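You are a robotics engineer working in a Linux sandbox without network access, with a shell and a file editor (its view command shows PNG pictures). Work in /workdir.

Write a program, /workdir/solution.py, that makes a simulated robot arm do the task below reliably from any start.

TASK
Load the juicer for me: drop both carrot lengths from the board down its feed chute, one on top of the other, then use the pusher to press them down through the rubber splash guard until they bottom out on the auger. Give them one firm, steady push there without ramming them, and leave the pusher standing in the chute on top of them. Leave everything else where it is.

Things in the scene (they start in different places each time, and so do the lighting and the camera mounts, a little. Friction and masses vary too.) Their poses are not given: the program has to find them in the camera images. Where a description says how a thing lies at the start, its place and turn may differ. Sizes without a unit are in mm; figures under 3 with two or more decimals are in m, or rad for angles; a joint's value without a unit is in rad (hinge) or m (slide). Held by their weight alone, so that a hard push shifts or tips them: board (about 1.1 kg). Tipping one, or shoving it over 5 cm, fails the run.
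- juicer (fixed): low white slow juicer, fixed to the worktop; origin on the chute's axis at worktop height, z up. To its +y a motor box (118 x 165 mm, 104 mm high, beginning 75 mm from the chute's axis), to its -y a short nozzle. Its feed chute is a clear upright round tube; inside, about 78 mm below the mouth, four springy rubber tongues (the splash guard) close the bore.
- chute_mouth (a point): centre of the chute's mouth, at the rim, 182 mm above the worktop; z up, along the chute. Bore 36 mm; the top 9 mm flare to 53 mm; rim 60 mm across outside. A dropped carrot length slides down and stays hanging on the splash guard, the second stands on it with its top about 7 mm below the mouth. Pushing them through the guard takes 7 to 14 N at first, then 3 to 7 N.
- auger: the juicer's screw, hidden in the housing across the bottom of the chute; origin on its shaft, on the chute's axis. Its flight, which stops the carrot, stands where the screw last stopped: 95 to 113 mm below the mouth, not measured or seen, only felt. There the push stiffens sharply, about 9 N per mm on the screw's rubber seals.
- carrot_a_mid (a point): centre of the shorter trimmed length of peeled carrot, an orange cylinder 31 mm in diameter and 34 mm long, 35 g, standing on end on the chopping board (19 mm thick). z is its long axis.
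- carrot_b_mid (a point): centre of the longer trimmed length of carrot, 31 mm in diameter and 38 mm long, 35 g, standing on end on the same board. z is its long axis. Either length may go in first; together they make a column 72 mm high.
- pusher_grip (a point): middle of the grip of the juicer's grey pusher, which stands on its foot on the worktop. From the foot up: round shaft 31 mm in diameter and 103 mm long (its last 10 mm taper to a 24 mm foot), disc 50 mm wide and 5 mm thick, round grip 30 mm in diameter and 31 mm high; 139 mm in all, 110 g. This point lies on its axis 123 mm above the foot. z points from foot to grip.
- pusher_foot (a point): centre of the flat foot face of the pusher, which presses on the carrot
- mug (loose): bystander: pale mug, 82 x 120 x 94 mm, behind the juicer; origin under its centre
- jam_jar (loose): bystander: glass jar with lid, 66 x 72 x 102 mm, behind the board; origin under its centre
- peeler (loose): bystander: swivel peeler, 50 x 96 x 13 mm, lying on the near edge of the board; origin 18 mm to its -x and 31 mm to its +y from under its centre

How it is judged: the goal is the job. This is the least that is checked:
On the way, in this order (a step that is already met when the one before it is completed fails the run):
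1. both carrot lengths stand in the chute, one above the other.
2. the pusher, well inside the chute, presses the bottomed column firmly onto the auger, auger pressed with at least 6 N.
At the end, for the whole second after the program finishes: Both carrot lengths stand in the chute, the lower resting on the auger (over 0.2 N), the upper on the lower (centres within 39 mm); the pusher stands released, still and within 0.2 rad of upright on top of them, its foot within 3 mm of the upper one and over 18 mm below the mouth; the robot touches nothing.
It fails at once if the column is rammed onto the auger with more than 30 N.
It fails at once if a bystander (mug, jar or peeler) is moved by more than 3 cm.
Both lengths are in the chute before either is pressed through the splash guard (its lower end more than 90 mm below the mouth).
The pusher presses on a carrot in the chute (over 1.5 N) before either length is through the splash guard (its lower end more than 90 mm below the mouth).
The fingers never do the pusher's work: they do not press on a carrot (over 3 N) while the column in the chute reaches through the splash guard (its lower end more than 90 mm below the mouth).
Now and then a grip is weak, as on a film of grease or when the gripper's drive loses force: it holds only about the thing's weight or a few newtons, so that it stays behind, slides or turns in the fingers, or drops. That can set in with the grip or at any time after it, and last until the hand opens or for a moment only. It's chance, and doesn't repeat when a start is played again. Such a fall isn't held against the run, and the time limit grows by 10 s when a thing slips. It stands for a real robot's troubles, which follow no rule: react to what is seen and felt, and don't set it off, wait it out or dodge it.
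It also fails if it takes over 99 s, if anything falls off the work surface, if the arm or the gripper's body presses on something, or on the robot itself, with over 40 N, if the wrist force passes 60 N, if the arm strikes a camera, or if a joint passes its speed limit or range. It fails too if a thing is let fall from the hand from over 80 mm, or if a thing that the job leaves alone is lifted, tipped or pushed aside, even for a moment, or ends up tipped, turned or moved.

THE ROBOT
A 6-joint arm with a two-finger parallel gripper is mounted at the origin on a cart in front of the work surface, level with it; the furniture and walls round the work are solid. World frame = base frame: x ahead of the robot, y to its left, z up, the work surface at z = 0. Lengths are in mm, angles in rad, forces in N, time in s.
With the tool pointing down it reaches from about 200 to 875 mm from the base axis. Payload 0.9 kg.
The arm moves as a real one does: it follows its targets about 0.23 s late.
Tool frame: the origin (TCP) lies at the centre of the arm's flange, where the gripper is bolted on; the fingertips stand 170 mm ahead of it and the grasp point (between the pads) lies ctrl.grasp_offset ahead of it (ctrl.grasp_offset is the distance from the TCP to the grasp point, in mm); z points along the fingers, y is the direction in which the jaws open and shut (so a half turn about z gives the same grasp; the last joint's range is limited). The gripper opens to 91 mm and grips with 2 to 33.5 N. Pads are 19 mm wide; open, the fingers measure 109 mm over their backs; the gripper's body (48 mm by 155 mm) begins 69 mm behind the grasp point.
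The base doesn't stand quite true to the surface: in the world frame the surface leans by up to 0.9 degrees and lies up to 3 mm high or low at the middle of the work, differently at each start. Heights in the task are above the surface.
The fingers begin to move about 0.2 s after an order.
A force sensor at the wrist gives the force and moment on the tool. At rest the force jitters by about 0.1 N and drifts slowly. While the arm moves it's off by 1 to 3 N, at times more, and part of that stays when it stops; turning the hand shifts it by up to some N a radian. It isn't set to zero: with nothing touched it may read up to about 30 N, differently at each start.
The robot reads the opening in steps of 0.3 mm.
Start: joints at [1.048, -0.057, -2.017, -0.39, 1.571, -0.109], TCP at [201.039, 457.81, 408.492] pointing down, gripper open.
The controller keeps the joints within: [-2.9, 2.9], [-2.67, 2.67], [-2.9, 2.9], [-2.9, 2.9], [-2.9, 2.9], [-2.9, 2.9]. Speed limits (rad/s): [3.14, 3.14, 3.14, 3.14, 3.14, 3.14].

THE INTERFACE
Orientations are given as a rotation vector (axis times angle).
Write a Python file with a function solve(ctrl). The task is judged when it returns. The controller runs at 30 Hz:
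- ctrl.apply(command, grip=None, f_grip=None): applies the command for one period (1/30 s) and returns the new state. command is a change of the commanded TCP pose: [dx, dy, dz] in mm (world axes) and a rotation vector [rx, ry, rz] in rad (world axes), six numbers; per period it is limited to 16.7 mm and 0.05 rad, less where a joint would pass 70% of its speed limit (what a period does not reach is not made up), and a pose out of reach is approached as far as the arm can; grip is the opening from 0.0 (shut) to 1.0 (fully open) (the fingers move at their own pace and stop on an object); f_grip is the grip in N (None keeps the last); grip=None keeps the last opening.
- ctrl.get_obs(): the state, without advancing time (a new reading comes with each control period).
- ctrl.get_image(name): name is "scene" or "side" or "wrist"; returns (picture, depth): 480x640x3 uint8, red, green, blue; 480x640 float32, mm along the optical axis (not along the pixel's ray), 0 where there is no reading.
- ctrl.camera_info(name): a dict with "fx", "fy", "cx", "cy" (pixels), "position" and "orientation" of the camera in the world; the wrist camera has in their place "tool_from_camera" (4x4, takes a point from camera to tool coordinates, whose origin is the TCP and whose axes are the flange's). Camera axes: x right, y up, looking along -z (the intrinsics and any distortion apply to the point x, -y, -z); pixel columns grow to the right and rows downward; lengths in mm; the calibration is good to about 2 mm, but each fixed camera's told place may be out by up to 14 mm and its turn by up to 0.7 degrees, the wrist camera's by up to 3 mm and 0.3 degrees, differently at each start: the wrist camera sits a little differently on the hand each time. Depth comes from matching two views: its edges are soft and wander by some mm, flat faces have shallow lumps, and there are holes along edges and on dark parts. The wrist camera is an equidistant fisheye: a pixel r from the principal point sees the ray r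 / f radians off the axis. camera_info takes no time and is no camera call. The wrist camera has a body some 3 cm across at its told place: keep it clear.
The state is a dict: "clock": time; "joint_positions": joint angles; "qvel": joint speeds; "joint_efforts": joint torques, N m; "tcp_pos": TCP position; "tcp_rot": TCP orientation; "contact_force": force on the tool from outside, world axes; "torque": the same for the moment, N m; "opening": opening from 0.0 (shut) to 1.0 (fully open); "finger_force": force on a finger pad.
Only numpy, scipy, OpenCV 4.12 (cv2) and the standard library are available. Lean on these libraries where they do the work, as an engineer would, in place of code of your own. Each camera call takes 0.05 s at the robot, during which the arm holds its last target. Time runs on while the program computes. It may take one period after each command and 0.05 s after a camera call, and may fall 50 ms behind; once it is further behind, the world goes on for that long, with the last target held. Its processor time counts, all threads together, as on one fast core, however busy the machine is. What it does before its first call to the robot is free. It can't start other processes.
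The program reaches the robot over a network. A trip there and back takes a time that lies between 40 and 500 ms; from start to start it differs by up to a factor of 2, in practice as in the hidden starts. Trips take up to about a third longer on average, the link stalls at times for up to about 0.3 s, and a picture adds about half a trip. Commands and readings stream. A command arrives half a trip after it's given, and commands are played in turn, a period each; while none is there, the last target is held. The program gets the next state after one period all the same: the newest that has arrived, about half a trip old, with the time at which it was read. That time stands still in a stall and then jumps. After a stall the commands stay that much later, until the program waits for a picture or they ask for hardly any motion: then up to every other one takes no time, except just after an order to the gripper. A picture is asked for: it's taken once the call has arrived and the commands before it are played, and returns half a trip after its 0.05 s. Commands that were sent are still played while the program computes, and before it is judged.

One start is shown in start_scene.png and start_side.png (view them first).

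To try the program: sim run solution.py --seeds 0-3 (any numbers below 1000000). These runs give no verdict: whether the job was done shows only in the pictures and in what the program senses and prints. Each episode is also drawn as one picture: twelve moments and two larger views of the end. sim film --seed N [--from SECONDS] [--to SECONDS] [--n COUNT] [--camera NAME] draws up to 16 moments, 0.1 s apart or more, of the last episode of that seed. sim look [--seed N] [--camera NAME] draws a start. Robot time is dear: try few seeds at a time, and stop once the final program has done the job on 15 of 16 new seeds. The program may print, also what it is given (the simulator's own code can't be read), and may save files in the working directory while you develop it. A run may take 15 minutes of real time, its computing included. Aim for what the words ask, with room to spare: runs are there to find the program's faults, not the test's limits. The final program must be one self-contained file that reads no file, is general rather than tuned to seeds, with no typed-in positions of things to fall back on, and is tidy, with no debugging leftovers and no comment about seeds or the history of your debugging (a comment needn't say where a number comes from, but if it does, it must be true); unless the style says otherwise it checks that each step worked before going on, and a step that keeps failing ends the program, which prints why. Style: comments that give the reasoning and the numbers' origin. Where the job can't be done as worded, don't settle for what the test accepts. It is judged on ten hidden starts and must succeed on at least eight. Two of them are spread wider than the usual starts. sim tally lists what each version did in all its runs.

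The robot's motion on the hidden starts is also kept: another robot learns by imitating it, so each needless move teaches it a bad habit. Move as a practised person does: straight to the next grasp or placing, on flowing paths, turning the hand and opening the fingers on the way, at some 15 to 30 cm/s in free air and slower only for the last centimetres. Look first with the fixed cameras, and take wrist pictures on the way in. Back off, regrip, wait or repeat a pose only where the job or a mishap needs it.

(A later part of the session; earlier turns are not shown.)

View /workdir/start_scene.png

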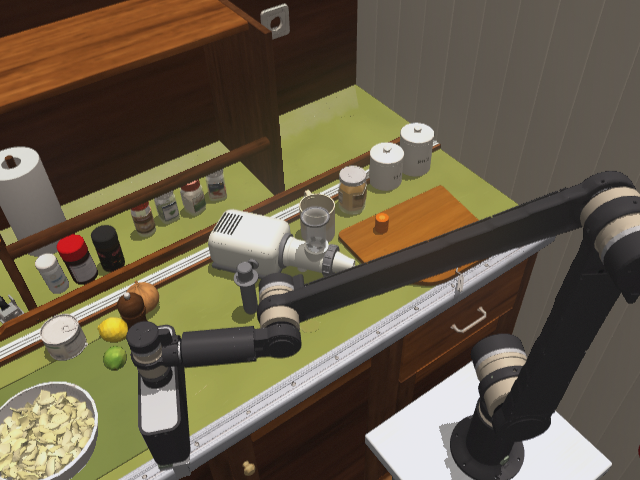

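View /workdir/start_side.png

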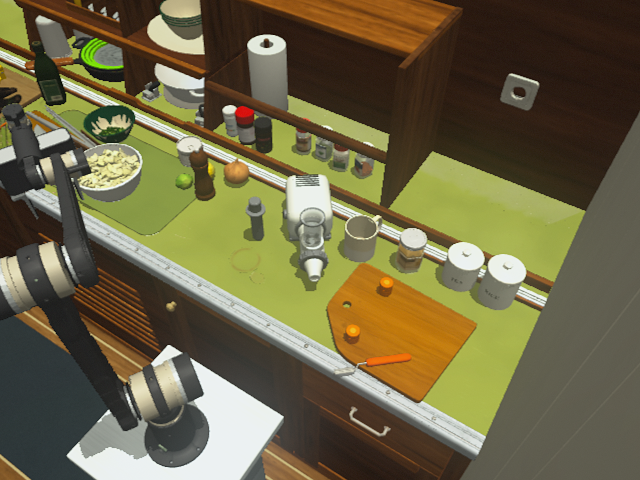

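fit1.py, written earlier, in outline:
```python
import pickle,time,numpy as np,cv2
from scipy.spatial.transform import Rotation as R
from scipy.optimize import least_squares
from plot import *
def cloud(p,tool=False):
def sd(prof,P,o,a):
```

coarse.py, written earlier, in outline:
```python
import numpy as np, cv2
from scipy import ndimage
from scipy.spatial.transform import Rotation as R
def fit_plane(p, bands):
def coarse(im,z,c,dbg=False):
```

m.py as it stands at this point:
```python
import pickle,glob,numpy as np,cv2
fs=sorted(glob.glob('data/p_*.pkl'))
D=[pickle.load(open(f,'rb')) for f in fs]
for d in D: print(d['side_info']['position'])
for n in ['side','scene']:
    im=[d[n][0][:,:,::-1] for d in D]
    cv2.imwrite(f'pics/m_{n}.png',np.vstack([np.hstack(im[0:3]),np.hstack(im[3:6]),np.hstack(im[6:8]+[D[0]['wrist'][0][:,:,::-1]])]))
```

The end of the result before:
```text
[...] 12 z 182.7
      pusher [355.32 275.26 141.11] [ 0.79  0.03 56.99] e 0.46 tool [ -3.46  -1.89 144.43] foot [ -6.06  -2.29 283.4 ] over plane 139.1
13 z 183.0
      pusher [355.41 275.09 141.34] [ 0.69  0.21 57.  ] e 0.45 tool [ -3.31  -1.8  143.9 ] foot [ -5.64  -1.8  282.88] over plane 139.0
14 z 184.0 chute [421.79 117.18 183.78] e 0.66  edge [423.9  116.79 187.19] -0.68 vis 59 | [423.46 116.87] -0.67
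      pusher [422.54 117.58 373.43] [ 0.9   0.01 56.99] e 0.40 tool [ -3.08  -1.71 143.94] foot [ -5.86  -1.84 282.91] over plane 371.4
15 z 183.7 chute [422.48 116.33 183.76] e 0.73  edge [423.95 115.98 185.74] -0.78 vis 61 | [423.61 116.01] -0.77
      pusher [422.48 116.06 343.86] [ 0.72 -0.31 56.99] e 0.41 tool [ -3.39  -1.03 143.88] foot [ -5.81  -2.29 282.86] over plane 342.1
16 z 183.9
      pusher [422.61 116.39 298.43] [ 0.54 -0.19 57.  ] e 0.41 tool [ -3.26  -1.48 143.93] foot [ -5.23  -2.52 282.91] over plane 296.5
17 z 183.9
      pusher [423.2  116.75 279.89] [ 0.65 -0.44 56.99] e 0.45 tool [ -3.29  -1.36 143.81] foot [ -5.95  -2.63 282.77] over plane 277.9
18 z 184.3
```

```bash
cd /workdir; cat > kin.py <<'E'
from fit1 import *
import glob,sys
Q=[];Pp=[];Rr=[]
for f in glob.glob('data/[a-o]_*.pkl')[:12]:
    d,A=arrays(f);Q.append(A['joint_positions']);Pp.append(A['tcp_pos']);Rr.append(A['tcp_rot'])
Q=np.vstack(Q)[::3];Pp=np.vstack(Pp)[::3];Rr=R.from_rotvec(np.vstack(Rr)[::3])
print(Q.min(0),Q.max(0))
E_=lambda a,q:R.from_euler(a,q[:,None])
import itertools
best=[]
for s in itertools.product([1,-1],repeat=3):
    pitch=s[0]*(Q[:,1]-Q[:,2]+Q[:,3]-np.pi/2)
    Rm=E_('z',Q[:,0])*E_('y',pitch)*E_('x',s[1]*(Q[:,4]-np.pi/2))*E_('z',s[2]*Q[:,5])*R.from_rotvec([np.pi,0,0])
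    best.append(((Rm.inv()*Rr).magnitude().mean(),s))
print([(round(a,5),b) for a,b in sorted(best)]);s=sorted(best)[0][1]
R1=E_('z',Q[:,0]);R2=R1*E_('y',s[0]*Q[:,1]);R3=R1*E_('y',s[0]*(Q[:,1]-Q[:,2]));R4=R1*E_('y',s[0]*(Q[:,1]-Q[:,2]+Q[:,3]-np.pi/2));R5=R4*E_('x',s[1]*(Q[:,4]-np.pi/2))
cols=[R1.as_matrix()[:,:,i] for i in(0,1,2)]+[r.as_matrix()[:,:,i] for r in(R2,R3,R4) for i in(0,2)]+[R5.as_matrix()[:,:,i] for i in(1,2)]
M=np.stack(cols,-1).reshape(-1,len(cols));x=np.linalg.lstsq(M,Pp.ravel(),rcond=None)[0];print(x,np.abs(M@x-Pp.ravel()).max(),np.std(M@x-Pp.ravel()))
from coarse import fit_plane
for f,ca in [('data/a_220120653.pkl',[462.6,-203.6]),('data/a_220129670.pkl',[466,-162])]:
    d=pickle.load(open(f,'rb'))
    for n in (4,7):
        p=d['pics'][n];T,P=cloud(p);x=p['im'].astype(float);ok=p['z']>0
        g=ok&(x[...,1]>x[...,0])&(x[...,1]>1.3*x[...,2])&(np.abs(P[...,2])<20)&(P[...,0]<700);pl=fit_plane(P[g][::9],[10,4,2])
        H=P[...,2]-P[...,0]*pl[0]-P[...,1]*pl[1]-pl[2];r=np.linalg.norm(P[...,:2]-ca,axis=-1)
        m=ok&(H>8)&(H<25)&(x[...,0]>1.8*x[...,2]);print(np.percentile(H[m&(r>22)&(r<45)],[10,50,90]),np.percentile(H[m],[10,50,90]))
E
python3 kin.py
```

```text
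[-0.53 -0.29 -2.32 -1.    1.56 -0.53] [ 1.05  0.33 -1.67 -0.04  1.57  0.53]
[(np.float64(0.0), (1, 1, -1)), (np.float64(0.00693), (1, -1, -1)), (np.float64(0.00863), (-1, 1, -1)), (np.float64(0.01177), (-1, -1, -1)), (np.float64(0.50412), (1, 1, 1)), (np.float64(0.50421), (1, -1, 1)), (np.float64(0.50426), (-1, 1, 1)), (np.float64(0.50435), (-1, -1, 1))]
[  0.    54.5  207.25  -0.   400.85   0.   395.53 154.    -0.     0.   -48.76] 1.5063505998114124e-12 5.847908548136182e-13
[13.95 14.88 15.78] [13.87 14.86 15.87]
[13.78 14.85 16.13] [13.23 14.72 16.24]
[15.5  16.57 17.64] [14.78 16.2  17.61]
[15.05 16.4  17.54] [14.23 16.29 18.03]
```

```bash
cd /workdir; cat > solution.py <<'E'
"""Load the juicer: two carrot lengths down the chute, then one steady push with the pusher.

A fixed camera tells roughly where things are. On the way in to each grasp or placing the wrist
camera fits the thing's known shape to its depth picture. What is in the hand and the chute are
measured by that same camera with the hand turned the same way, so the error of its mount cancels.
The auger is found by feel. A thing that slips out of the hand is looked for, stood up if it has
fallen over, and picked again.

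Units: mm, rad, N, s. "Hand frame": the tool's axes, with the origin at the grasp point.
"""
from collections import deque
from typing import NamedTuple

import cv2
import numpy as np
from scipy.optimize import least_squares
from scipy.spatial import cKDTree
from scipy.spatial.transform import Rotation

RATE = 30
Z = np.array([0.0, 0.0, 1.0])

# Gripper, from the robot's description.
FULL_OPENING = 91.0
TIP = 11.5              # fingertips beyond the grasp point: 170 - 158.5
PAD = 9.5               # half a pad's width
OPENING = 56.0          # 12 mm of air on either side of a 31 mm thing
NARROW_OPENING = 44.0   # for a thing that has come to lie close to another

# Outlines (radius, height from the top), from the task's dimensions. The carrot is the mean of the
# two lengths. The chute's has only the faces seen from above: the rim, the flare and the bore.
CARROT = np.array([(0, -36), (15.5, -36), (15.5, 0), (0, 0)], float)
PUSHER = np.array([(0, -139), (12, -139), (15.5, -129), (15.5, -36), (25, -36), (25, -31),
                   (15, -31), (15, 0), (0, 0)], float)
CHUTE = np.array([(30, -15), (30, 0), (26.5, 0), (18, -9), (18, -40)], float)
MOUTH_HEIGHT = 182.0

# Speeds, mm/s and rad/s.
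TRAVEL_SPEED = 260.0
NEAR_SPEED = 130.0
FINE_SPEED = 60.0
TURN_SPEED = 1.0

# The push. The guard takes 3 to 7 N of it once passed, which leaves 14 to 18 N on the auger: the
# middle between the 6 N that count as firm and the 30 N that count as ramming.
PUSH_FORCE = 21.0
BOTTOMED_FORCE = 18.0   # more than the guard's 14 N at worst plus the sensor's error in motion

MAX_MISHAPS = 5         # for the carrots together, and again for the pusher


class Failure(Exception):
    """The job cannot go on."""


class Mishap(Exception):
    """A step went wrong with the hand left empty: look again and retry."""


# ---------------------------------------------------------------------------------- geometry

def unit(v):
    return v / np.linalg.norm(v)


def angle_between(a, b):
    return float(np.arccos(np.clip(a @ b, -1, 1)))


def swing(a, b):
    """The shortest rotation that takes direction a to direction b."""
    return Rotation.align_vectors([b], [a])[0]


def pointing_down(up, yaw=0.0):
    """Hand orientation with the fingers against `up`; at yaw 0 the camera is on the far side."""
    return swing(Z, up) * Rotation.from_euler("xz", [np.pi, yaw])


class Pose(NamedTuple):
    """Place of the grasp point and orientation of the hand."""
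    pos: np.ndarray
    rot: Rotation

    def shifted(self, by):
        return Pose(self.pos + by, self.rot)

    def inverse(self):
        return Pose(-self.rot.inv().apply(self.pos), self.rot.inv())

    def apply(self, points):
        return points @ self.rot.as_matrix().T + self.pos

    def lowest_tip(self, up):
        """Level of the lowest corner of the fingertips, shut on a thing."""
        corners = np.array([(x, y, TIP) for x in (-PAD, PAD) for y in (-20, 20)])
        return (self.apply(corners) @ up).min()


class Solid(NamedTuple):
    """A solid of revolution: its outline, the centre of its top, and its axis, foot to top."""
    outline: np.ndarray
    top: np.ndarray
    axis: np.ndarray

    @property
    def length(self):
        return -self.outline[:, 1].min()

    @property
    def foot(self):
        return self.top - self.length * self.axis

    @property
    def middle(self):
        return self.top - self.length / 2 * self.axis

    def moved(self, pose):
        return Solid(self.outline, pose.apply(self.top), pose.rot.apply(self.axis))

    def radial_axial(self, points):
        """Each point's distance from the axis and height over the top."""
        offset = points - self.top
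        axial = offset @ self.axis
        return np.linalg.norm(offset - axial[:, None] * self.axis, axis=1), axial

    def distance(self, points):
        """Distance of each point from the surface, negative inside."""
        edges = np.diff(self.outline, axis=0)
        offset = np.column_stack(self.radial_axial(points))[:, None] - self.outline[:-1]
        along = np.clip((offset * edges).sum(-1) / (edges ** 2).sum(-1), 0, 1)
        offset = offset - along[..., None] * edges
        nearest = (offset ** 2).sum(-1).argmin(1)
        offset, edge = offset[np.arange(len(points)), nearest], edges[nearest]
        side = np.sign(offset[:, 0] * edge[:, 1] - offset[:, 1] * edge[:, 0])
        return np.linalg.norm(offset, axis=1) * side

    def fitted(self, points, may_tilt=True):
        """This solid moved onto the points, and the share of them that then lie on it."""
        points = points[::max(1, len(points) // 400)].astype(float)
        across = swing(Z, self.axis).as_matrix()[:, :2]

        def trial(x):
            # Tilt is scaled so that all the unknowns move the surface by about as many mm.
            axis = unit(self.axis + across @ x[3:] / 30) if may_tilt else self.axis
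            return Solid(self.outline, self.top + x[:3], axis)

        x = np.zeros(5 if may_tilt else 3)
        # The first loss pulls in from afar; the second ignores the stray depth along edges.
        for loss in ("soft_l1", "cauchy"):
            result = least_squares(lambda x: trial(x).distance(points), x, loss=loss,
                                   max_nfev=12, ftol=1e-3)
            x = result.x
        return trial(x), float(np.mean(np.abs(result.fun) < 1.5))


def best_fit(starts, points):
    """The first start that fits clearly, else the best one, or None if none fits."""
    best, best_share = None, 0.5
    if len(points) >= 40:
        for start in starts:
            solid, share = start.fitted(points)
            if share > best_share:
                best, best_share = solid, share
            if share > 0.8:
                break
    return best


# ---------------------------------------------------------------------------------- pictures

def fit_plane(points, bands):
    """(a, b, c) of z = a x + b y + c, refitted to the points within each narrower band."""
    terms = np.column_stack([points[:, :2], np.ones(len(points))]).astype(float)
    plane = np.array([0, 0, np.median(points[:, 2])])
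    for band in bands:
        near = np.abs(points[:, 2] - terms @ plane) < band
        plane = np.linalg.lstsq(terms[near], points[near, 2], rcond=None)[0]
    return plane


def thinned(points, cell):
    """One point for each occupied cube of the given size."""
    index = np.floor(points / cell).astype(np.int64) @ np.array([1, 1 << 12, 1 << 24])
    return points[np.unique(index, return_index=True)[1]]


class View:
    """A picture as coloured points in the world frame."""

    def __init__(self, points, colours, pixel_size, eye):
        self.points, self.eye, self.pixel_area = points, eye, pixel_size ** 2
        red, green, blue = colours.astype(np.float32).T
        self.brightness = np.maximum(np.maximum(red, green), blue)
        saturation = 1 - np.minimum(np.minimum(red, green), blue) / np.maximum(self.brightness, 1)
        # Ratios of colours hardly change between light and shadow. Hue: 0 is red, 1 is yellow.
        self.hue = (green - blue) / np.maximum(red - blue, 1)
        self.warm = (saturation > 0.45) & (red > blue) & (self.hue < 0.8)
        self.grey = saturation < 0.3
        self.green = (green > 0.93 * red) & (green > 1.25 * blue)
        # The part of the worktop in front of the arm, between its front edge and the shelves.
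        self.on_worktop = (points[:, 0] > 260) & (points[:, 0] < 730) & (np.abs(points[:, 1]) < 490)
        self.height = None

    def worktop_plane(self, bands):
        bare = self.points[self.green & self.on_worktop & (np.abs(self.points[:, 2]) < 45)]
        if len(bare) < 300:
            raise Failure("the worktop is not in the picture")
        return fit_plane(bare[::max(1, len(bare) // 4000)], bands)

    def set_plane(self, plane):
        self.height = self.points[:, 2] - self.points[:, :2] @ plane[:2] - plane[2]

    def blobs(self, mask, least_area):
        """Index arrays of the masked points, grouped by what hangs together seen from above."""
        index = np.flatnonzero(mask & self.on_worktop)
        if not len(index):
            return []
        cells = ((self.points[index, :2] - self.points[index, :2].min(0)) / 5).astype(int)
        grid = np.zeros(cells.max(0) + 1, np.uint8)
        grid[tuple(cells.T)] = 1
        labels = cv2.connectedComponents(grid)[1][tuple(cells.T)]
        areas = np.bincount(labels, self.pixel_area[index])
        return [index[labels == label] for label in np.flatnonzero(areas > least_area)]

    def area(self, blob):
        return self.pixel_area[blob].sum()

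    def spread(self, blob):
        """Standard deviations of a blob across and along it, seen from above."""
        return np.sqrt(np.abs(np.linalg.eigvalsh(np.cov(self.points[blob, :2].T))))

    def summit(self, blob):
        """Centre of a blob's highest part."""
        height = self.height[blob]
        return self.points[blob[height > np.percentile(height, 90) - 5]].mean(0)

    def sighted(self, blob, height):
        """Where the line of sight to a blob passes a known height: surer than distant depth."""
        point = self.points[blob].mean(0)
        ray = point - self.eye
        return point + ray * (height - self.height[blob].mean()) / ray[2]


def camera_points(depth, info, stride, fisheye):
    """Points in the camera's frame, for every stride-th pixel."""
    rows, columns = np.mgrid[:depth.shape[0]:stride, :depth.shape[1]:stride].astype(np.float32)
    x, y = (columns - info["cx"]) / info["fx"], (info["cy"] - rows) / info["fy"]
    if fisheye:
        off_axis = np.hypot(x, y) + 1e-6
        x, y = x * np.tan(off_axis) / off_axis, y * np.tan(off_axis) / off_axis
    return np.stack([x, y, -np.ones_like(x)], -1) * depth[::stride, ::stride, None]


def fixed_view(picture, depth, info):
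    """A fixed camera's view, with the worktop put at z = 0: its told pose is too rough for heights."""
    valid = depth > 0
    camera = Pose(np.asarray(info["position"]), Rotation.from_rotvec(info["orientation"]))
    view = View(camera.apply(camera_points(depth, info, 1, False)[valid]), picture[valid],
                depth[valid] / info["fx"], camera.pos)
    view.set_plane(view.worktop_plane((30, 12, 6)))
    view.points[:, 2] = view.height
    return view


def wrist_view(picture, depth, info, hand, opening, grasp_offset):
    """The wrist camera's view at half resolution, without the gripper itself."""
    mount = np.asarray(info["tool_from_camera"])
    eye = mount[:3, 3] - grasp_offset * Z
    seen = camera_points(depth, info, 2, True)
    points = seen @ mount[:3, :3].T + eye
    x, y, z = np.abs(points[..., 0]), np.abs(points[..., 1]), points[..., 2]
    valid = depth[::2, ::2] > 0
    fingers = (x < 25) & (y > opening / 2 - 1) & (y < opening / 2 + 30) & (z < TIP + 1)
    body = (x < 50) & (y < 100) & (z < -40)
    # Widened by two pixels, for the depth that trails off behind the gripper's edges.
    valid &= cv2.dilate((valid & (fingers | body)).astype(np.uint8), np.ones((5, 5))) == 0
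    return View(hand.apply(points[valid]), picture[::2, ::2][valid],
                2 * np.linalg.norm(seen[valid], axis=1) / info["fx"], hand.apply(eye))


def sight_board_and_carrots(view):
    """The board's centre (or None) and the carrots' tops, from a fixed camera.

    At that distance depth barely shows a carrot, but it is redder than the board by about 0.12
    in hue. So is the peeler's handle, which is long and thin."""
    boards = view.blobs(view.warm & (view.height > 6) & (view.height < 28), 20000)
    if not boards:
        return None, []
    board = max(boards, key=view.area)
    outline = cv2.convexHull(view.points[board, :2].astype(np.float32))
    redder = view.warm & (view.hue < np.median(view.hue[board]) - 0.06) & (view.height < 80)
    tops = []
    for blob in sorted(view.blobs(redder & (view.height > 10), 400), key=view.area, reverse=True):
        middle = view.sighted(blob, 34)     # a carrot's middle, standing on the board
        if view.spread(blob)[1] < 19 and cv2.pointPolygonTest(outline, middle[:2], True) > -10:
            tops.append(middle + 18 * Z)
    return view.points[board].mean(0), tops[:2]


def sight_mouth(view):
    """The chute's mouth from a fixed camera: the only pale thing of its height on the worktop."""
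    pale = view.grey & (view.brightness > 70) & (np.abs(view.height - MOUTH_HEIGHT) < 27)
    blobs = [blob for blob in view.blobs(pale, 600) if view.spread(blob)[1] < 28]
    return view.sighted(max(blobs, key=view.area), MOUTH_HEIGHT) if blobs else None


def standing_pusher(view):
    """The blob of the pusher standing on the worktop, or None: grey, slim and about 139 mm high.

    The second cut is above the motor box (104 mm), in case the two run together."""
    for cut in (85, 112):
        blobs = [blob for blob in view.blobs(view.grey & (view.height > cut), 300)
                 if view.spread(blob)[1] < 18 and 118 < np.percentile(view.height[blob], 95) < 150]
        if blobs:
            return max(blobs, key=view.area)
    return None


def carrot_tops(view):
    """Tops of the carrot-sized orange lumps in a wrist view.

    The first cut passes over the peeler on the board; the second, just over the board, also
    catches a carrot that lies on the worktop (31 mm)."""
    tops = []
    for cut in (37, 23):
        for blob in view.blobs(view.warm & (view.height > cut), 400):
            across, along = view.spread(blob)
            top = view.summit(blob)
            if (across > 5 and along < 15 and view.area(blob) < 2400
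                    and all(np.linalg.norm(top - other) > 20 for other in tops)):
                tops.append(top)
    return tops


def fit_carrot(view, top, up):
    """The carrot whose highest part is at `top`, standing or lying."""
    offset = view.points - top
    points = view.points[view.warm & (np.hypot(offset[:, 0], offset[:, 1]) < 27)
                         & (np.abs(offset[:, 2] + 7) < 17)]
    starts = [Solid(CARROT, top, up)]
    for heading in np.arange(4) * np.pi / 4:
        axis = np.array([np.cos(heading), np.sin(heading), 0])
        starts.append(Solid(CARROT, top - 14 * up + 18 * axis, axis))
    carrot = best_fit(starts, points)
    if carrot and carrot.axis @ up < 0:
        carrot = Solid(CARROT, carrot.foot, -carrot.axis)
    return carrot


def fit_fallen_pusher(points):
    """The pusher in any attitude: it lies along the points' longest extent, one way or the other."""
    centre = points.mean(0)
    axis = np.linalg.eigh(np.cov(points.T))[1][:, 2]
    fits = []
    for direction in (axis, -axis):
        # The camera sees the upper side, so the axis runs some 10 mm under the points.
        end = centre + direction * np.percentile((points - centre) @ direction, 99) - 10 * Z
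        fits.append(Solid(PUSHER, end, direction).fitted(points))
    pusher, share = max(fits, key=lambda fit: fit[1])
    return pusher if share > 0.45 else None


def fit_chute(view, guess, up):
    """The chute near `guess`, or None. Half of the rim is enough, if a carrot hides the rest."""
    close = np.linalg.norm(view.points[:, :2] - guess[:2], axis=1) < 75
    points = view.points[close & view.grey & (np.abs(view.height - MOUTH_HEIGHT + 3) < 8)]
    if len(points) < 80:
        return None
    # Start from the centre that has the most points on the flare and rim, 18 to 30 mm away.
    centres = guess[:2] + np.mgrid[-42:43:3, -42:43:3].reshape(2, -1).T
    sample = points[::max(1, len(points) // 200), :2]
    radius = np.linalg.norm(sample[None] - centres[:, None], axis=2)
    centre = centres[np.exp(-((radius - 25) / 6) ** 2).sum(1).argmax()]
    start = Solid(CHUTE, np.append(centre, np.percentile(points[:, 2], 90)), up)
    chute, share = start.fitted(points, may_tilt=False)
    return chute if share > 0.6 else None


def carrots_in_chute(view, chute):
    """How many lengths stand in the chute, told by the top face that is seen through the mouth.

    One length on the guard has its top 40 to 44 mm down, two have theirs 7 mm down."""
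    radial, axial = chute.radial_axial(view.points[view.warm])
    depths = -axial[(radial < 14) & (axial < 40) & (axial > -65)]
    if len(depths) < 15:
        return 0
    depth = np.median(depths)
    return 1 if depth > 25 else 2 if depth > 1 else None    # None: one is stuck in the mouth


# ---------------------------------------------------------------------------------- the robot

def arm_spheres(hand, grasp_offset):
    """Spheres (x, y, z, radius) round wrist and forearm, or None if the pose is an awkward one.

    The link lengths were fitted to logged joint angles and TCP poses; the radius is a generous
    guess from the pictures."""
    side_offset, shoulder_height, upper_arm, forearm, wrist_link, flange = (
        54.5, 207.25, 400.85, 395.53, 154.0, 48.76)
    wrist = hand.apply(-(grasp_offset + flange) * Z)
    reach = np.hypot(*wrist[:2])
    if reach < 200:
        return None
    base = Rotation.from_euler("z", np.arctan2(wrist[1], wrist[0]) - np.arcsin(side_offset / reach))
    pitch, roll, twist = (base.inv() * hand.rot * Rotation.from_euler("x", np.pi)).as_euler("YXZ")
    joint4 = wrist - wrist_link * base.apply([np.cos(pitch), 0, -np.sin(pitch)])
    out, _, high = base.inv().apply(joint4) - shoulder_height * Z
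    bend = np.arccos(np.clip((out ** 2 + high ** 2 - upper_arm ** 2 - forearm ** 2)
                             / (2 * upper_arm * forearm), -1, 1))
    slope = (np.arctan2(out, high) + bend
             - np.arctan2(forearm * np.sin(bend), upper_arm + forearm * np.cos(bend)))
    # Well inside the joints' 2.9 rad, off the wrist's singularity, and off the arm's own base.
    if (not 0.3 < bend < 2.7 or abs(pitch + np.pi / 2 - slope) > 2.1 or abs(roll) > 1.1
            or abs(twist) > 2.5 or out < 140 or joint4[2] < 65):
        return None
    to_elbow = -base.apply([np.sin(slope), 0, np.cos(slope)])
    centres = np.vstack([np.linspace(wrist, joint4, 4), joint4 + 60 * to_elbow])
    return np.column_stack([centres, np.full(len(centres), 42.0)])


def gripper_spheres(opening):
    """Spheres (x, y, z, radius) in the hand frame that cover the fingers, body and camera."""
    spheres = [(76, 10, -138, 24), (45, 5, -138, 24)]
    for side in (-1, 1):
        spheres += [(x, side * (opening / 2 + 4.5), z, 5.5) for x in (-5, 5) for z in (7, -2, -11)]
        spheres += [(0, side * (opening / 2 + 7), -28, 12), (0, side * (opening / 2 + 12), -52, 18)]
    spheres += [(0, y, z, 29) for y in (-57, -28, 0, 28, 57) for z in (-89, -130)]
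    return np.array(spheres, float)


class Arm:
    """Streams smooth motions to the robot and keeps its newest readings."""

    def __init__(self, ctrl):
        self.ctrl = ctrl
        self.state = ctrl.get_obs()
        self.target = self.measured()
        self.order = {}
        self.jaws = FULL_OPENING
        self.forces = deque(maxlen=12)
        self.zero = np.zeros(3)

    def measured(self):
        rot = Rotation.from_rotvec(self.state["tcp_rot"])
        return Pose(self.state["tcp_pos"] + rot.apply(self.ctrl.grasp_offset * Z), rot)

    @property
    def opening(self):
        return self.state["opening"] * FULL_OPENING

    def tare(self):
        self.zero = np.median(self.forces, axis=0)

    def force(self):
        """Force on the hand since the last tare, in world axes, averaged over 0.1 s."""
        return self.target.rot.apply(np.mean(list(self.forces)[-3:], axis=0) - self.zero)

    def open(self, opening=OPENING):
        self.jaws = opening
        self.order = {"grip": opening / FULL_OPENING}

    def shut(self, force):
        self.jaws = 31.0
        self.order = {"grip": 0.0, "f_grip": force}

    def step(self, pose):
        flange = -self.ctrl.grasp_offset * Z
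        shift = pose.apply(flange) - self.target.apply(flange)
        turn = (pose.rot * self.target.rot.inv()).as_rotvec()
        self.state = self.ctrl.apply(np.concatenate([shift, turn]), **self.order)
        self.target, self.order = pose, {}
        # The sensor's offset turns with the hand, so forces are kept in the hand's axes.
        self.forces.append(Rotation.from_rotvec(self.state["tcp_rot"]).inv()
                           .apply(self.state["contact_force"]))

    def hold(self, seconds, until=lambda: False):
        """Stand still; True as soon as `until` holds."""
        for _ in range(round(seconds * RATE)):
            self.step(self.target)
            if until():
                return True
        return False

    def move(self, legs, blend=0.4, stop=lambda: False):
        """Run through (pose, speed) legs in one flowing motion; False if `stop` cut it short.

        The legs are sampled at constant speed and smoothed over `blend` seconds, which rounds
        the corners and eases in and out."""
        start = self.target.rot
        knots, times = [np.append(self.target.pos, np.zeros(3))], [0.0]
        for pose, speed in legs:
            knots.append(np.append(pose.pos, (pose.rot * start.inv()).as_rotvec()))
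            change = knots[-1] - knots[-2]
            times.append(times[-1] + max(np.linalg.norm(change[:3]) / speed,
                                         np.linalg.norm(change[3:]) / TURN_SPEED, 1e-6))
        window = np.hanning(round(blend * RATE) + 2)[1:-1]
        clock = np.arange(1 - len(window), times[-1] * RATE + len(window)) / RATE
        path = np.column_stack([np.convolve(np.interp(clock, times, column), window / window.sum(),
                                            "valid") for column in np.transpose(knots)])
        at, pace, last = 0.0, 1.0, len(path) - 1
        while at < last and pace > 0.1:
            at = min(at + pace, last)
            point = path[int(at)] + (at % 1) * (path[min(int(at) + 1, last)] - path[int(at)])
            self.step(Pose(point[:3], Rotation.from_rotvec(point[3:]) * start))
            if pace < 1 or stop():
                pace -= 0.2     # brake along the path within five periods
        return pace == 1

    def look(self, settle=0.27):
        """A wrist view. The arm trails its target, and needs `settle` to come within about 1 mm
        of it; without that, only what is in the hand is measured truly."""
        self.hold(settle)
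        picture, depth = self.ctrl.get_image("wrist")
        self.state = self.ctrl.get_obs()
        if settle:
            self.target = self.measured()   # the commands are relative: keep count of them true
        return wrist_view(picture, depth, self.ctrl.camera_info("wrist"), self.target,
                          self.opening, self.ctrl.grasp_offset)


# ---------------------------------------------------------------------------------- the job

class Job:
    def __init__(self, ctrl):
        self.ctrl = ctrl
        self.arm = Arm(ctrl)
        self.plane = None       # the worktop, once the wrist camera has measured it
        self.up = Z
        self.scenery = None     # points of everything that stands about, from a fixed camera
        self.seen = []          # points from the wrist camera before the pusher was touched
        self.board = None
        self.carrots = []       # tops of the carrots still to fetch
        self.pusher = None      # top of the pusher, if its place is known
        self.mouth = None       # the mouth's centre, roughly
        self.chute = None       # the chute, once the wrist camera has measured it
        self.loaded = 0
        self.held = None        # the solid in the hand, in the hand frame
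        self.home = None        # the foot of the last upright thing picked: a flat, free place
        self.pusher_home = None

    # ------------------------------------------------------------------ looking

    def survey(self):
        """Rough places from the side camera. The arm starts in the scene camera's way, so that
        one is asked only for what is missing."""
        for name in ("side", "scene"):
            view = fixed_view(*self.ctrl.get_image(name), self.ctrl.camera_info(name))
            if self.scenery is None:
                x, y, z = view.points.T
                robot = (x < 330) & (z > 150)
                self.scenery = thinned(view.points[(x > 260) & (x < 900) & (np.abs(y) < 650)
                                                   & (z > 10) & (z < 450) & ~robot], 12)
            if not self.carrots:
                board, self.carrots = sight_board_and_carrots(view)
                self.board = self.board if board is None else board
            if self.mouth is None:
                self.mouth = sight_mouth(view)
            if self.pusher is None and (blob := standing_pusher(view)) is not None:
                self.pusher = view.sighted(blob, 120) + 19 * Z      # the blob centres on the grip
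            if self.carrots and self.mouth is not None and self.pusher is not None:
                break
        if self.mouth is None or self.board is None:
            raise Failure("the fixed cameras do not show the chute and the board")

    def look(self, settle=0.27):
        """A wrist view with its heights over the worktop."""
        view = self.arm.look(settle)
        if self.plane is None:
            self.register(view)
        view.set_plane(self.plane)
        if self.pusher_home is None and self.held is None:
            self.seen.append(view.points[view.height > 5][::2])
        return view

    def register(self, view):
        """Take the worktop from the first wrist view, and shift what the fixed camera told by
        the error which the carrots reveal in it."""
        self.plane = view.worktop_plane((10, 4, 2))
        self.up = unit(np.append(-self.plane[:2], 1))
        view.set_plane(self.plane)
        shift = np.zeros(3)
        shifts = [top - rough for top in carrot_tops(view) for rough in self.carrots]
        # 14 mm and 0.7 degrees at 1.4 m come to about 30 mm. The true shift suits both carrots.
        shifts = [s for s in shifts if np.linalg.norm(s[:2]) < 40]
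        if shifts:
            shift[:2] = min(shifts, key=lambda s: (-sum(np.linalg.norm(s - t) < 15 for t in shifts),
                                                   np.linalg.norm(s[:2])))[:2]

        def corrected(points):
            points = points + shift
            return points + np.multiply.outer(points[..., :2] @ self.plane[:2] + self.plane[2], Z)

        self.scenery, self.mouth = corrected(self.scenery), corrected(self.mouth)
        self.carrots = [corrected(top) for top in self.carrots]
        self.pusher = None if self.pusher is None else corrected(self.pusher)

    def read_chute(self, view):
        """Measure the chute and count what is in it, from a view down its mouth."""
        self.chute = fit_chute(view, self.mouth, self.up) or self.chute
        if self.chute is None:
            raise Failure("the wrist camera does not find the chute's mouth")
        self.mouth = self.chute.top
        if self.held is None:
            count = carrots_in_chute(view, self.chute)
            self.loaded = self.loaded if count is None else count

    def over_chute(self, point, within):
        return np.linalg.norm((point - self.mouth)[:2]) < within

    def loose_carrots(self, view):
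        """Tops of the carrots in a view that are not down the chute, nearest to the hand first."""
        tops = [top for top in carrot_tops(view)
                if not (self.over_chute(top, 30) and top[2] < self.mouth[2] + 5)]
        return sorted(tops, key=lambda top: np.linalg.norm((top - self.arm.target.pos)[:2]))

    def find_carrot(self, view):
        """The carrot under the hand, measured."""
        for top in self.loose_carrots(view):
            if carrot := fit_carrot(view, top, self.up):
                return carrot
        return None

    def find_pusher(self, view):
        """The pusher: standing on the worktop, standing in the chute, or fallen."""
        if (blob := standing_pusher(view)) is not None:
            if pusher := best_fit([Solid(PUSHER, view.summit(blob), self.up)], view.points[blob]):
                return pusher
        if self.pusher_home is None:
            return None
        for blob in view.blobs(view.grey & (view.points[:, 2] > self.mouth[2] + 15), 600):
            if self.over_chute(view.summit(blob), 30):
                return best_fit([Solid(PUSHER, view.summit(blob), self.up)], view.points[blob])
        # A fallen pusher is something grey where there was nothing before.
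        before = np.vstack(self.seen)
        before = before[np.linalg.norm((before - self.pusher_home)[:, :2], axis=1) > 45]
        new = view.grey & view.on_worktop & (view.height > 8)
        new[new] = cKDTree(before).query(view.points[new], distance_upper_bound=7)[0] > 7
        for blob in sorted(view.blobs(new, 1200), key=view.area, reverse=True)[:3]:
            if pusher := fit_fallen_pusher(view.points[blob]):
                return pusher
        return None

    def lookouts(self):
        """Wrist views for finding a lost thing: from here, then from high over the chute and to
        either side of it, where the camera sees the whole work area between them."""
        yield self.look()
        for offset in ((0, 0, 130), (30, -200, 130), (30, 200, 130)):
            self.travel(Pose(self.mouth + offset, pointing_down(self.up)))
            yield self.look()

    def measure_held(self, view):
        """Update where the held thing sits in the hand: it may have slid or turned."""
        colour = view.warm if self.held.outline is CARROT else view.grey
        points = self.arm.target.inverse().apply(view.points[colour])
        points = points[(np.abs(points[:, 1]) < 30) & (np.linalg.norm(points, axis=1) < 150)]
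        points = points[self.held.distance(points) < 25]
        # The jaws leave it free only to slide down and to turn about their own axis.
        starts = [self.held.moved(Pose(slide * Z, Rotation.from_euler("y", turn)))
                  for slide, turn in ((0, 0), (10, 0), (5, 0.4), (5, -0.4))]
        self.held = best_fit(starts, points) or self.held

    # ------------------------------------------------------------------ moving

    def spheres(self, hand, opening):
        """Spheres round the arm, the gripper and what it holds; None for an awkward pose."""
        arm = arm_spheres(hand, self.ctrl.grasp_offset)
        if arm is None:
            return None
        local = gripper_spheres(opening)
        if self.held:
            centres = np.linspace(self.held.top - 16 * self.held.axis,
                                  self.held.foot + 16 * self.held.axis, 4)
            local = np.vstack([local, np.column_stack([centres, np.full(4, 18.0)])])
        return np.vstack([np.column_stack([hand.apply(local[:, :3]), local[:, 3]]), arm])

    def route(self, start, goal):
        """Legs from start to goal: straight seen from above, and in height the taut string over
        whatever stands in between."""
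        margin = 25     # the fixed camera's error once corrected, and the rounding of corners
        things = self.scenery[self.scenery[:, 2] < MOUTH_HEIGHT + 25]     # not walls and shelves
        things = things[np.argsort(-things[:, 2])]
        things = thinned(things * [1, 1, 1e-3] + [0, 0, 1], 12) * [1, 1, 1e3] - [0, 0, 1e3]
        turn = (goal.rot * start.rot.inv()).as_rotvec()
        shares = np.linspace(0, 1, 15)
        poses = [Pose(start.pos + s * (goal.pos - start.pos),
                      Rotation.from_rotvec(s * turn) * start.rot) for s in shares]
        lifts = []
        for pose in poses:
            spheres = self.spheres(pose, self.arm.jaws)
            if spheres is None:
                lifts.append(0.0)
                continue
            tops = things[things[:, 2] > (spheres[:, 2] - spheres[:, 3]).min() - margin]
            under = (np.hypot(tops[:, 0] - spheres[:, :1], tops[:, 1] - spheres[:, 1:2])
                     < spheres[:, 3:] + margin)
            floor = np.where(under, tops[:, 2], 0).max(axis=1, initial=0)
            lifts.append(max(0.0, (floor + margin + spheres[:, 3] - spheres[:, 2]).max()))
        corners = [0]
        while corners[-1] < len(shares) - 1:
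            i = corners[-1]
            slopes = (np.array(lifts[i + 1:]) - lifts[i]) / (shares[i + 1:] - shares[i])
            corners.append(i + 1 + int(slopes.argmax()))
        return [(poses[i].shifted(lifts[i] * Z), TRAVEL_SPEED) for i in corners]

    def travel(self, goal, leave=None, arrive=15, stop=lambda: False):
        """Go to `goal` in one motion: out along `leave`, over the scenery, and straight down for
        the last `arrive` mm."""
        start = self.arm.target if leave is None else self.arm.target.shifted(leave)
        legs = [(start, 1.5 * NEAR_SPEED), *self.route(start, goal.shifted(arrive * self.up)),
                (goal, NEAR_SPEED)]
        return self.arm.move(legs, blend=0.65, stop=stop)

    def clearance(self, hand, opening, obstacles):
        """Least room round the robot at a pose and on the way down to it."""
        room = np.inf
        for offset in (np.zeros(3), hand.rot.apply(-45 * Z), hand.rot.apply(-45 * Z) + 50 * Z):
            spheres = self.spheres(hand.shifted(offset), opening)
            if spheres is None:
                return -np.inf
            room = min(room, (obstacles.query(spheres[:, :3])[0] - spheres[:, 3]).min())
        return room

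    def roomiest(self, options, view, place, floor, ignore):
        """The first (pose, opening) with room to spare, else the one with the most.

        Near `place` the wrist view tells what is in the way, further off the fixed camera does.
        The solid `ignore`, and what it rests on at the level `floor`, are not in the way."""
        near = view.points[np.linalg.norm((view.points - place)[:, :2], axis=1) < 150]
        near = thinned(near[near[:, 2] > floor + 6], 4)
        near = near[ignore.distance(near) > 8]
        far = self.scenery[np.linalg.norm((self.scenery - place)[:, :2], axis=1) > 110]
        obstacles = cKDTree(np.vstack([near, far]))
        best, best_room = None, 1.0
        for hand, opening in options:
            room = self.clearance(hand, opening, obstacles)
            if room > best_room:
                best, best_room = (hand, opening), room
            if room > 9:
                break
        if best is None:
            raise Failure("there is no room for the hand where the thing is")
        return best

    # ------------------------------------------------------------------ picking

    def grasps(self, thing):
        """Possible (pose, opening) for taking hold of a solid, the least turn of the hand first."""
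        lean = angle_between(thing.axis, self.up)
        # How far the fingers reach down from the top: on a carrot so far that 15 mm or more stick
        # out to enter the chute; on the pusher to 3 mm from the disc, which bears the push if the
        # pads slide.
        depth = 19.0 if thing.outline is CARROT else 28.0
        poses = []
        if lean < 0.35:
            axis = self.up if lean < 0.08 else thing.axis
            for yaw in np.radians(np.arange(-90, 91, 15)):
                poses.append(Pose(thing.top - (depth - TIP) * thing.axis, pointing_down(axis, yaw)))
        else:
            # Standing it up takes a quarter turn: lean the hand half of that now, half after.
            ends = [thing]
            if thing.outline is CARROT and lean > 1.2:
                ends.append(Solid(CARROT, thing.foot, -thing.axis))
                depth = 28.0
            for end in ends:
                jaws = unit(np.cross(self.up, end.axis))
                for share in (0.5, 0.6, 0.4):
                    slant = share * angle_between(end.axis, self.up)
                    fingers = -Rotation.from_rotvec(-slant * jaws).apply(end.axis)
                    pos = end.top - (depth - TIP * np.cos(slant) - PAD * np.sin(slant)) * end.axis
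                    for y in (jaws, -jaws):
                        hand = Pose(pos, Rotation.from_matrix(
                            np.column_stack([np.cross(y, fingers), y, fingers])))
                        short = self.resting_level(thing) + 5 - hand.lowest_tip(self.up)
                        poses.append(hand.shifted(max(short, 0) * self.up))
        poses.sort(key=lambda pose: (pose.rot * self.arm.target.rot.inv()).magnitude())
        return [(pose, opening) for opening in (OPENING, NARROW_OPENING) for pose in poses]

    def resting_level(self, thing):
        """Level, along `up`, of what a solid rests on."""
        rise = thing.axis @ self.up
        radii, heights = thing.outline.T
        level = thing.top @ self.up + (heights * rise - radii * np.sqrt(max(1 - rise ** 2, 0))).min()
        # One that lies in the flare has the rim to be kept clear of.
        return max(level, self.mouth @ self.up - 2) if self.over_chute(thing.middle, 25) else level

    def approach(self, top, find):
        """Come to 50 mm over a thing's expected top, opening on the way, and measure it."""
        for _ in range(3):
            if self.arm.jaws != OPENING:
                self.arm.open()
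            self.travel(Pose(top + (50 + TIP) * self.up, pointing_down(self.up)),
                        leave=self.way_out())
            view = self.look()
            thing = find(view)
            if thing is None:
                raise Mishap("the thing is not where it was expected")
            top, expected = self.summit(thing), top
            # Further off than the fixed camera errs, it has rolled on, or it is another one.
            upright = angle_between(thing.axis, self.up) < 0.35
            if np.linalg.norm((top - expected)[:2]) < (40 if upright else 10):
                return thing, view
        raise Mishap("the thing does not keep still")

    def summit(self, thing):
        """The point over which to look at a solid: above its middle, as high as it reaches."""
        if angle_between(thing.axis, self.up) < 0.35:
            return thing.top
        return np.append(thing.middle[:2], max(thing.top[2], thing.foot[2]) + 20)

    def way_out(self):
        """A short start straight up if the fingers are at the chute's mouth."""
        hand = self.arm.target.pos
        return 20 * self.up if self.over_chute(hand, 30) and hand[2] < self.mouth[2] + 40 else None

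    def grip(self, thing, view):
        """Move in and close the fingers on a measured solid."""
        floor = (self.resting_level(thing) - thing.top[:2] @ self.up[:2]) / self.up[2]
        hand, opening = self.roomiest(self.grasps(thing), view, thing.top, floor, thing)
        self.scenery = self.scenery[(thing.distance(self.scenery) > 45) | self.is_chute(self.scenery)]
        if opening != self.arm.jaws:
            self.arm.open(opening)
        ahead = hand.rot.apply(Z)
        if angle_between(-ahead, self.up) < 0.35:
            # Lined up while the fingertips are still some 15 mm over its top.
            legs = [(hand.shifted(-42 * ahead), NEAR_SPEED)]
        else:
            legs = self.route(self.arm.target, hand.shifted(-45 * ahead + 25 * self.up))
            legs.append((hand.shifted(-45 * ahead), NEAR_SPEED))
            self.arm.move(legs)
            legs = []
        legs += [(hand.shifted(-12 * ahead), NEAR_SPEED), (hand, FINE_SPEED)]
        self.arm.tare()
        if not self.arm.move(legs, stop=lambda: self.arm.force() @ ahead < -10):
            self.arm.move([(hand.shifted(-70 * ahead), NEAR_SPEED)])
            raise Mishap("the fingers met something on the way in")
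        self.held = thing.moved(hand.inverse())
        self.squeeze()

    def is_chute(self, points):
        return ((np.linalg.norm((points - self.mouth)[:, :2], axis=1) < 50)
                & (points[:, 2] < self.mouth[2] + 5))

    def grip_force(self):
        """Ample for a 35 g carrot; on the pusher, nearly all there is, for the push."""
        return 18.0 if self.held.outline is CARROT else 32.0

    def lost(self):
        """Carrot and grip are 30 mm or more across: fingers that close further hold nothing."""
        return self.arm.opening < 22

    def limp(self):
        return self.arm.state["finger_force"] < 0.4 * self.grip_force()

    def squeeze(self):
        """Close the fingers until they are felt to bear on the thing."""
        self.arm.shut(self.grip_force())
        self.arm.hold(2.0, until=lambda: self.lost() or (self.arm.opening < 41 and not self.limp()))
        if self.lost() or self.arm.opening >= 41:
            self.let_go()
            self.arm.move([(self.arm.target.shifted(self.arm.target.rot.apply(-70 * Z)), NEAR_SPEED)])
            raise Mishap("the fingers did not close on the thing")

    def let_go(self):
        """Open the fingers. They start 0.2 s after the order and are off the thing soon after."""
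        self.held = None
        self.arm.open(OPENING)
        self.arm.hold(0.3)

    def check_held(self):
        if self.lost():
            self.held = None
            self.arm.open()
            self.arm.hold(0.4)      # the fall and the first bounces
            raise Mishap("the thing slipped out of the fingers")

    def carry(self, goal):
        """Lift what was just gripped and take it to `goal`.

        If the grip is felt to go limp before the thing is properly off its rest, take hold anew."""
        start = self.arm.target
        for retries in (2, 1, 0):
            limp_at_start = False

            def stop():
                nonlocal limp_at_start
                low = np.linalg.norm(self.arm.target.pos - start.pos) < 8
                limp_at_start = bool(retries) and low and self.limp()
                return limp_at_start or self.lost()

            self.travel(goal, leave=25 * self.up, arrive=8, stop=stop)
            if not limp_at_start:
                break
            print("the grip went limp: taking hold again")
            self.arm.open(NARROW_OPENING)
            self.arm.move([(start, FINE_SPEED)], blend=0.25)
            self.arm.hold(1.5, until=lambda: self.arm.opening > 41)
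            self.squeeze()
        self.check_held()

    def upright_over(self, place, rot):
        """The hand's pose, near orientation `rot`, that holds the thing upright with its foot at
        `place`. A lean within the measurement's scatter (3 degrees) is left as it is."""
        axis = rot.apply(self.held.axis)
        if angle_between(axis, self.up) > 0.06:
            rot = swing(axis, self.up) * rot
        return Pose(place - rot.apply(self.held.foot), rot)

    def standing_pose(self, view):
        """A pose with room that stands the held thing on the last free place."""
        level = self.upright_over(self.home, self.arm.target.rot).rot
        turns = [Rotation.from_rotvec(self.up * yaw) * level for yaw in np.arange(18) * np.pi / 9]
        turns.sort(key=lambda rot: (rot * self.arm.target.rot.inv()).magnitude())
        options = [(self.upright_over(self.home + 10 * self.up, rot), OPENING) for rot in turns
                   if self.can_turn(self.arm.target, self.upright_over(self.home, rot))]
        hand, _ = self.roomiest(options, view, self.home, self.home[2],
                                self.held.moved(self.arm.target))
        return hand

    def can_turn(self, start, goal):
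        """Whether the arm gets through the shortest turn between two poses, raised a little."""
        turn = (goal.rot * start.rot.inv()).as_rotvec()
        return all(arm_spheres(Pose(start.pos + s * (goal.pos - start.pos) + 60 * Z,
                                    Rotation.from_rotvec(s * turn) * start.rot),
                               self.ctrl.grasp_offset) is not None for s in np.linspace(0, 1, 8))

    def stand_up(self, view):
        """Set the held thing upright on the last free place and leave it; returns its top."""
        self.carry(self.standing_pose(view).shifted(30 * self.up))
        self.measure_held(self.look(settle=0.15))
        self.check_held()
        hand = self.upright_over(self.home, self.arm.target.rot)
        self.arm.tare()
        # Aimed 1 mm low, to be sure of touching; the arm gives that much with a few newtons.
        self.arm.move([(hand.shifted(12 * self.up), FINE_SPEED), (hand.shifted(-self.up), 20)],
                      stop=lambda: self.lost() or self.arm.force() @ self.up > 5)
        self.check_held()
        top = self.held.moved(hand).top
        self.let_go()
        self.arm.move([(self.arm.target.shifted(hand.rot.apply(-45 * Z) + 25 * self.up), NEAR_SPEED)])
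        return top

    def pick(self, top, find):
        """Take hold of the thing expected at `top`, upright in the hand."""
        for _ in range(3):
            thing, view = self.approach(top, find)
            upright = angle_between(thing.axis, self.up) < 0.35
            if upright and (self.home is None or self.fresh):
                self.home = np.append(thing.top[:2], self.support_level(view, thing))
            self.fresh = False
            if thing.outline is PUSHER and self.pusher_home is None:
                self.pusher_home = thing.foot
            self.grip(thing, view)
            if upright:
                return
            print("it has fallen over: standing it up")
            top = self.stand_up(view)
        raise Mishap("the thing does not stay standing")

    @staticmethod
    def support_level(view, thing):
        """z of the surface round an upright thing's foot."""
        radial, axial = thing.radial_axial(view.points)
        ring = view.points[(radial > 22) & (radial < 45) & (np.abs(axial + thing.length) < 7), 2]
        return np.median(ring) if len(ring) > 20 else thing.foot[2]

    def bring_to_chute(self, gap):
        """Carry the held thing to `gap` over the mouth and measure how it sits in the hand there."""
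        level = pointing_down(self.up)
        self.carry(Pose(self.mouth + gap * self.up - level.apply(self.held.foot), level))
        # The arm need be still only while the chute itself has yet to be measured.
        view = self.look(settle=0 if self.chute else 0.33)
        self.check_held()
        self.measure_held(view)
        if self.chute is None:
            self.read_chute(view)
        if angle_between(self.held.axis, -Z) > 0.6:
            print("it has turned in the fingers: setting it down")
            self.stand_up(view)
            raise Mishap("the thing had to be set down")

    # ------------------------------------------------------------------ carrots

    def drop_in(self):
        """Lower the held carrot into the mouth, let it go, and see it lie in the chute."""
        hand = self.upright_over(self.mouth, self.arm.target.rot)
        # Down until the fingertips are 5 mm over the rim: the carrot's end is then in the bore,
        # under 70 mm from the guard. One that has slid out goes no deeper than 28 mm, which is
        # short of a length already in there.
        depth = min(hand.lowest_tip(self.up) - self.mouth @ self.up - 5, 28)
        self.arm.tare()
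        lowered = self.arm.move([(hand.shifted(14 * self.up), NEAR_SPEED),
                                 (hand.shifted(-depth * self.up), FINE_SPEED)],
                                stop=lambda: self.arm.force() @ self.up > 8)
        if not lowered:
            # It bears on the flare, which will guide it in once the fingers are off it.
            self.arm.move([(Pose(self.arm.measured().pos, hand.rot), FINE_SPEED)], blend=0.2)
        before = self.loaded
        self.let_go()
        for _ in range(2):      # the first picture may catch it still sliding
            self.read_chute(self.look(settle=0.15))
            if self.loaded == before + 1:
                return
        if self.loaded <= before:
            raise Mishap("the carrot is not seen in the chute")

    def search_carrots(self):
        for view in self.lookouts():
            if self.over_chute(self.arm.target.pos, 40):
                self.read_chute(view)
            self.carrots = [top for top in self.loose_carrots(view)
                            if fit_carrot(view, top, self.up)]
            if self.carrots or self.loaded == 2:
                return
        raise Failure("a carrot is nowhere to be seen")

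    def load_carrots(self):
        # The nearer one first. Should the fixed cameras show none, the wrist camera looks.
        self.carrots.sort(key=lambda top: np.linalg.norm(top - self.mouth))
        mishaps, self.fresh = 0, True
        while self.loaded < 2:
            try:
                if self.carrots or self.plane is None:
                    self.pick(self.carrots[0] if self.carrots else self.board + 80 * Z,
                              self.find_carrot)
                    taken = self.held.moved(self.arm.target).top
                    self.carrots = [top for top in self.carrots
                                    if np.linalg.norm((top - taken)[:2]) > 25]
                    self.bring_to_chute(gap=32)
                    self.drop_in()
                    self.fresh = True
                else:
                    self.search_carrots()
            except Mishap as mishap:
                print(f"carrot: {mishap}")
                self.carrots, mishaps = [], mishaps + 1
                if mishaps > MAX_MISHAPS:
                    raise Failure("loading the carrots keeps going wrong") from mishap

    # ------------------------------------------------------------------ pusher

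    def foot_depth(self, hand):
        return (self.mouth - hand.apply(self.held.foot)) @ self.up

    def push(self):
        """Feed the pusher down until the column stands firm on the auger; True if it got there.

        The force is read up to a second after the motion that caused it, so the feed slows in
        proportion to the force still wanted: it then creeps up on that force, without overshoot."""
        arm, speed = self.arm, 0.0
        recent = deque(maxlen=round(0.6 * RATE))
        # With the fingers down on the disc, the foot is 108 mm beyond their tips; the auger stops
        # it 41 mm under the mouth at the latest.
        lowest = self.mouth @ self.up + 108 - 41 - 10
        for _ in range(20 * RATE):
            force = arm.force() @ self.up
            hand = arm.measured()
            recent.append((arm.state["clock"], force, hand.pos @ self.up))
            clocks, forces, levels = np.transpose(recent)
            if forces.min() > BOTTOMED_FORCE and np.ptp(levels) < 0.6 and np.ptp(clocks) > 0.45:
                print(f"pushed with {forces.mean():.1f} N, foot {self.foot_depth(hand):.1f} mm "
                      "under the mouth")
                return self.foot_depth(hand) > 17
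            if self.lost() or hand.lowest_tip(self.up) < lowest:
                return False
            wanted = 0.35 * (PUSH_FORCE - force)
            if self.foot_depth(arm.target) < 21 and force < 16:
                wanted = 12.0       # the auger cannot be met before 23 mm
            speed += 0.3 * (wanted - speed)
            arm.step(arm.target.shifted(-speed / RATE * self.up))
        return False

    def ease_off(self):
        """Take the load off before opening, or the hand would spring down on the disc."""
        sag = (self.arm.measured().pos - self.arm.target.pos) @ self.up
        self.arm.move([(self.arm.target.shifted((sag + 2) * self.up), 20)], blend=0.3)

    def press(self):
        """Enter the chute with the held pusher, push, and leave it standing there."""
        if not self.over_chute(self.held.moved(self.arm.target).foot, 15):
            self.bring_to_chute(gap=40)
            hand = self.upright_over(self.mouth, self.arm.target.rot)
            self.arm.tare()
            # To just over the upper carrot, which is 7 mm down.
            self.arm.move([(hand.shifted(15 * self.up), NEAR_SPEED),
                           (hand.shifted(-3 * self.up), FINE_SPEED)],
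                          stop=lambda: self.lost() or self.arm.force() @ self.up > 8)
            self.check_held()
        bottomed = self.push()
        self.ease_off()
        self.let_go()
        self.arm.move([(self.arm.target.shifted(65 * self.up), NEAR_SPEED)])
        pusher = self.find_pusher(self.look())
        if pusher is None or not self.over_chute(pusher.foot, 15):
            raise Mishap("the pusher is not standing in the chute")
        depth, lean = (self.mouth - pusher.foot) @ self.up, angle_between(pusher.axis, self.up)
        print(f"pusher left with its foot {depth:.1f} mm under the mouth, leaning {lean:.2f} rad")
        if not bottomed or depth < 19 or lean > 0.17:
            raise Mishap("the push did not end on the auger")

    def search_pusher(self):
        for view in self.lookouts():
            if pusher := self.find_pusher(view):
                return self.summit(pusher)
        raise Failure("the pusher is nowhere to be seen")

    def press_carrots(self):
        self.fresh = True
        for _ in range(MAX_MISHAPS + 1):
            try:
                self.pick(self.search_pusher() if self.pusher is None else self.pusher,
                          self.find_pusher)
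                self.press()
                return
            except Mishap as mishap:
                print(f"pusher: {mishap}")
                self.pusher = None
        raise Failure("pressing the carrots down keeps going wrong")


def solve(ctrl):
    job = Job(ctrl)
    try:
        job.survey()
        job.load_carrots()
        job.press_carrots()
        print("done: both carrots are down on the auger, with the pusher standing on them")
    except Failure as failure:
        print(f"stopped: {failure}")
E
cat > off1.py <<'E'
import pickle,glob,time,numpy as np
import solution as S
from solution import *
np.set_printoptions(precision=1,suppress=True,linewidth=200)
def side(im,z,info):
    t=time.time();v=fixed_view(im,z,info);b,c=sight_board_and_carrots(v);m=sight_mouth(v);p=standing_pusher(v)
    print(b,c,m,None if p is None else v.sighted(p,120),'%.2f'%(time.time()-t))
for f in sorted(glob.glob('data/p_*.pkl')):
    d=pickle.load(open(f,'rb'))
    for n in('side','scene'): side(*d[n],d[n+'_info'])
def wv(p):
    ob=p['obs'];rot=Rotation.from_rotvec(ob['tcp_rot']);h=Pose(ob['tcp_pos']+rot.apply([0,0,158.5]),rot)
    return wrist_view(p['im'],p['z'],p['info'],h,ob['opening']*91,158.5),h
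for f,ch in [('data/a_220120653.pkl',[497.8,-17.7,184]),('data/a_220129670.pkl',[424.6,116.2,182])]:
    d=pickle.load(open(f,'rb'));p=d['pics'][0];side(p['im'],p['z'],p['info'])
    pl=wv(d['pics'][4])[0].worktop_plane((10,4,2));up=unit(np.append(-pl[:2],1));print(pl*1000)
    for n,p in enumerate(d['pics'][1:],1):
        t=time.time();v,h=wv(p);v.set_plane(pl);t1=time.time()-t
        tops=carrot_tops(v);s='%d %.3f '%(n,t1)
        for tp in tops:
            c=fit_carrot(v,tp,up);s+=' car %s -> %s'%(tp,c and (c.top,c.axis*57))
        b=standing_pusher(v)
        if b is not None: c=best_fit([Solid(PUSHER,v.summit(b),up)],v.points[b]);s+='\n     push %s'%(c and (c.top,c.axis*57),)
        c=fit_chute(v,np.array(ch)+[20,-15,0],up);s+='\n     chute %s %s'%(c and c.top,c and carrots_in_chute(v,c))
        print(s.replace('array',''),'%.2f'%(time.time()-t))
E
OMP_NUM_THREADS=1 python3 off1.py
```

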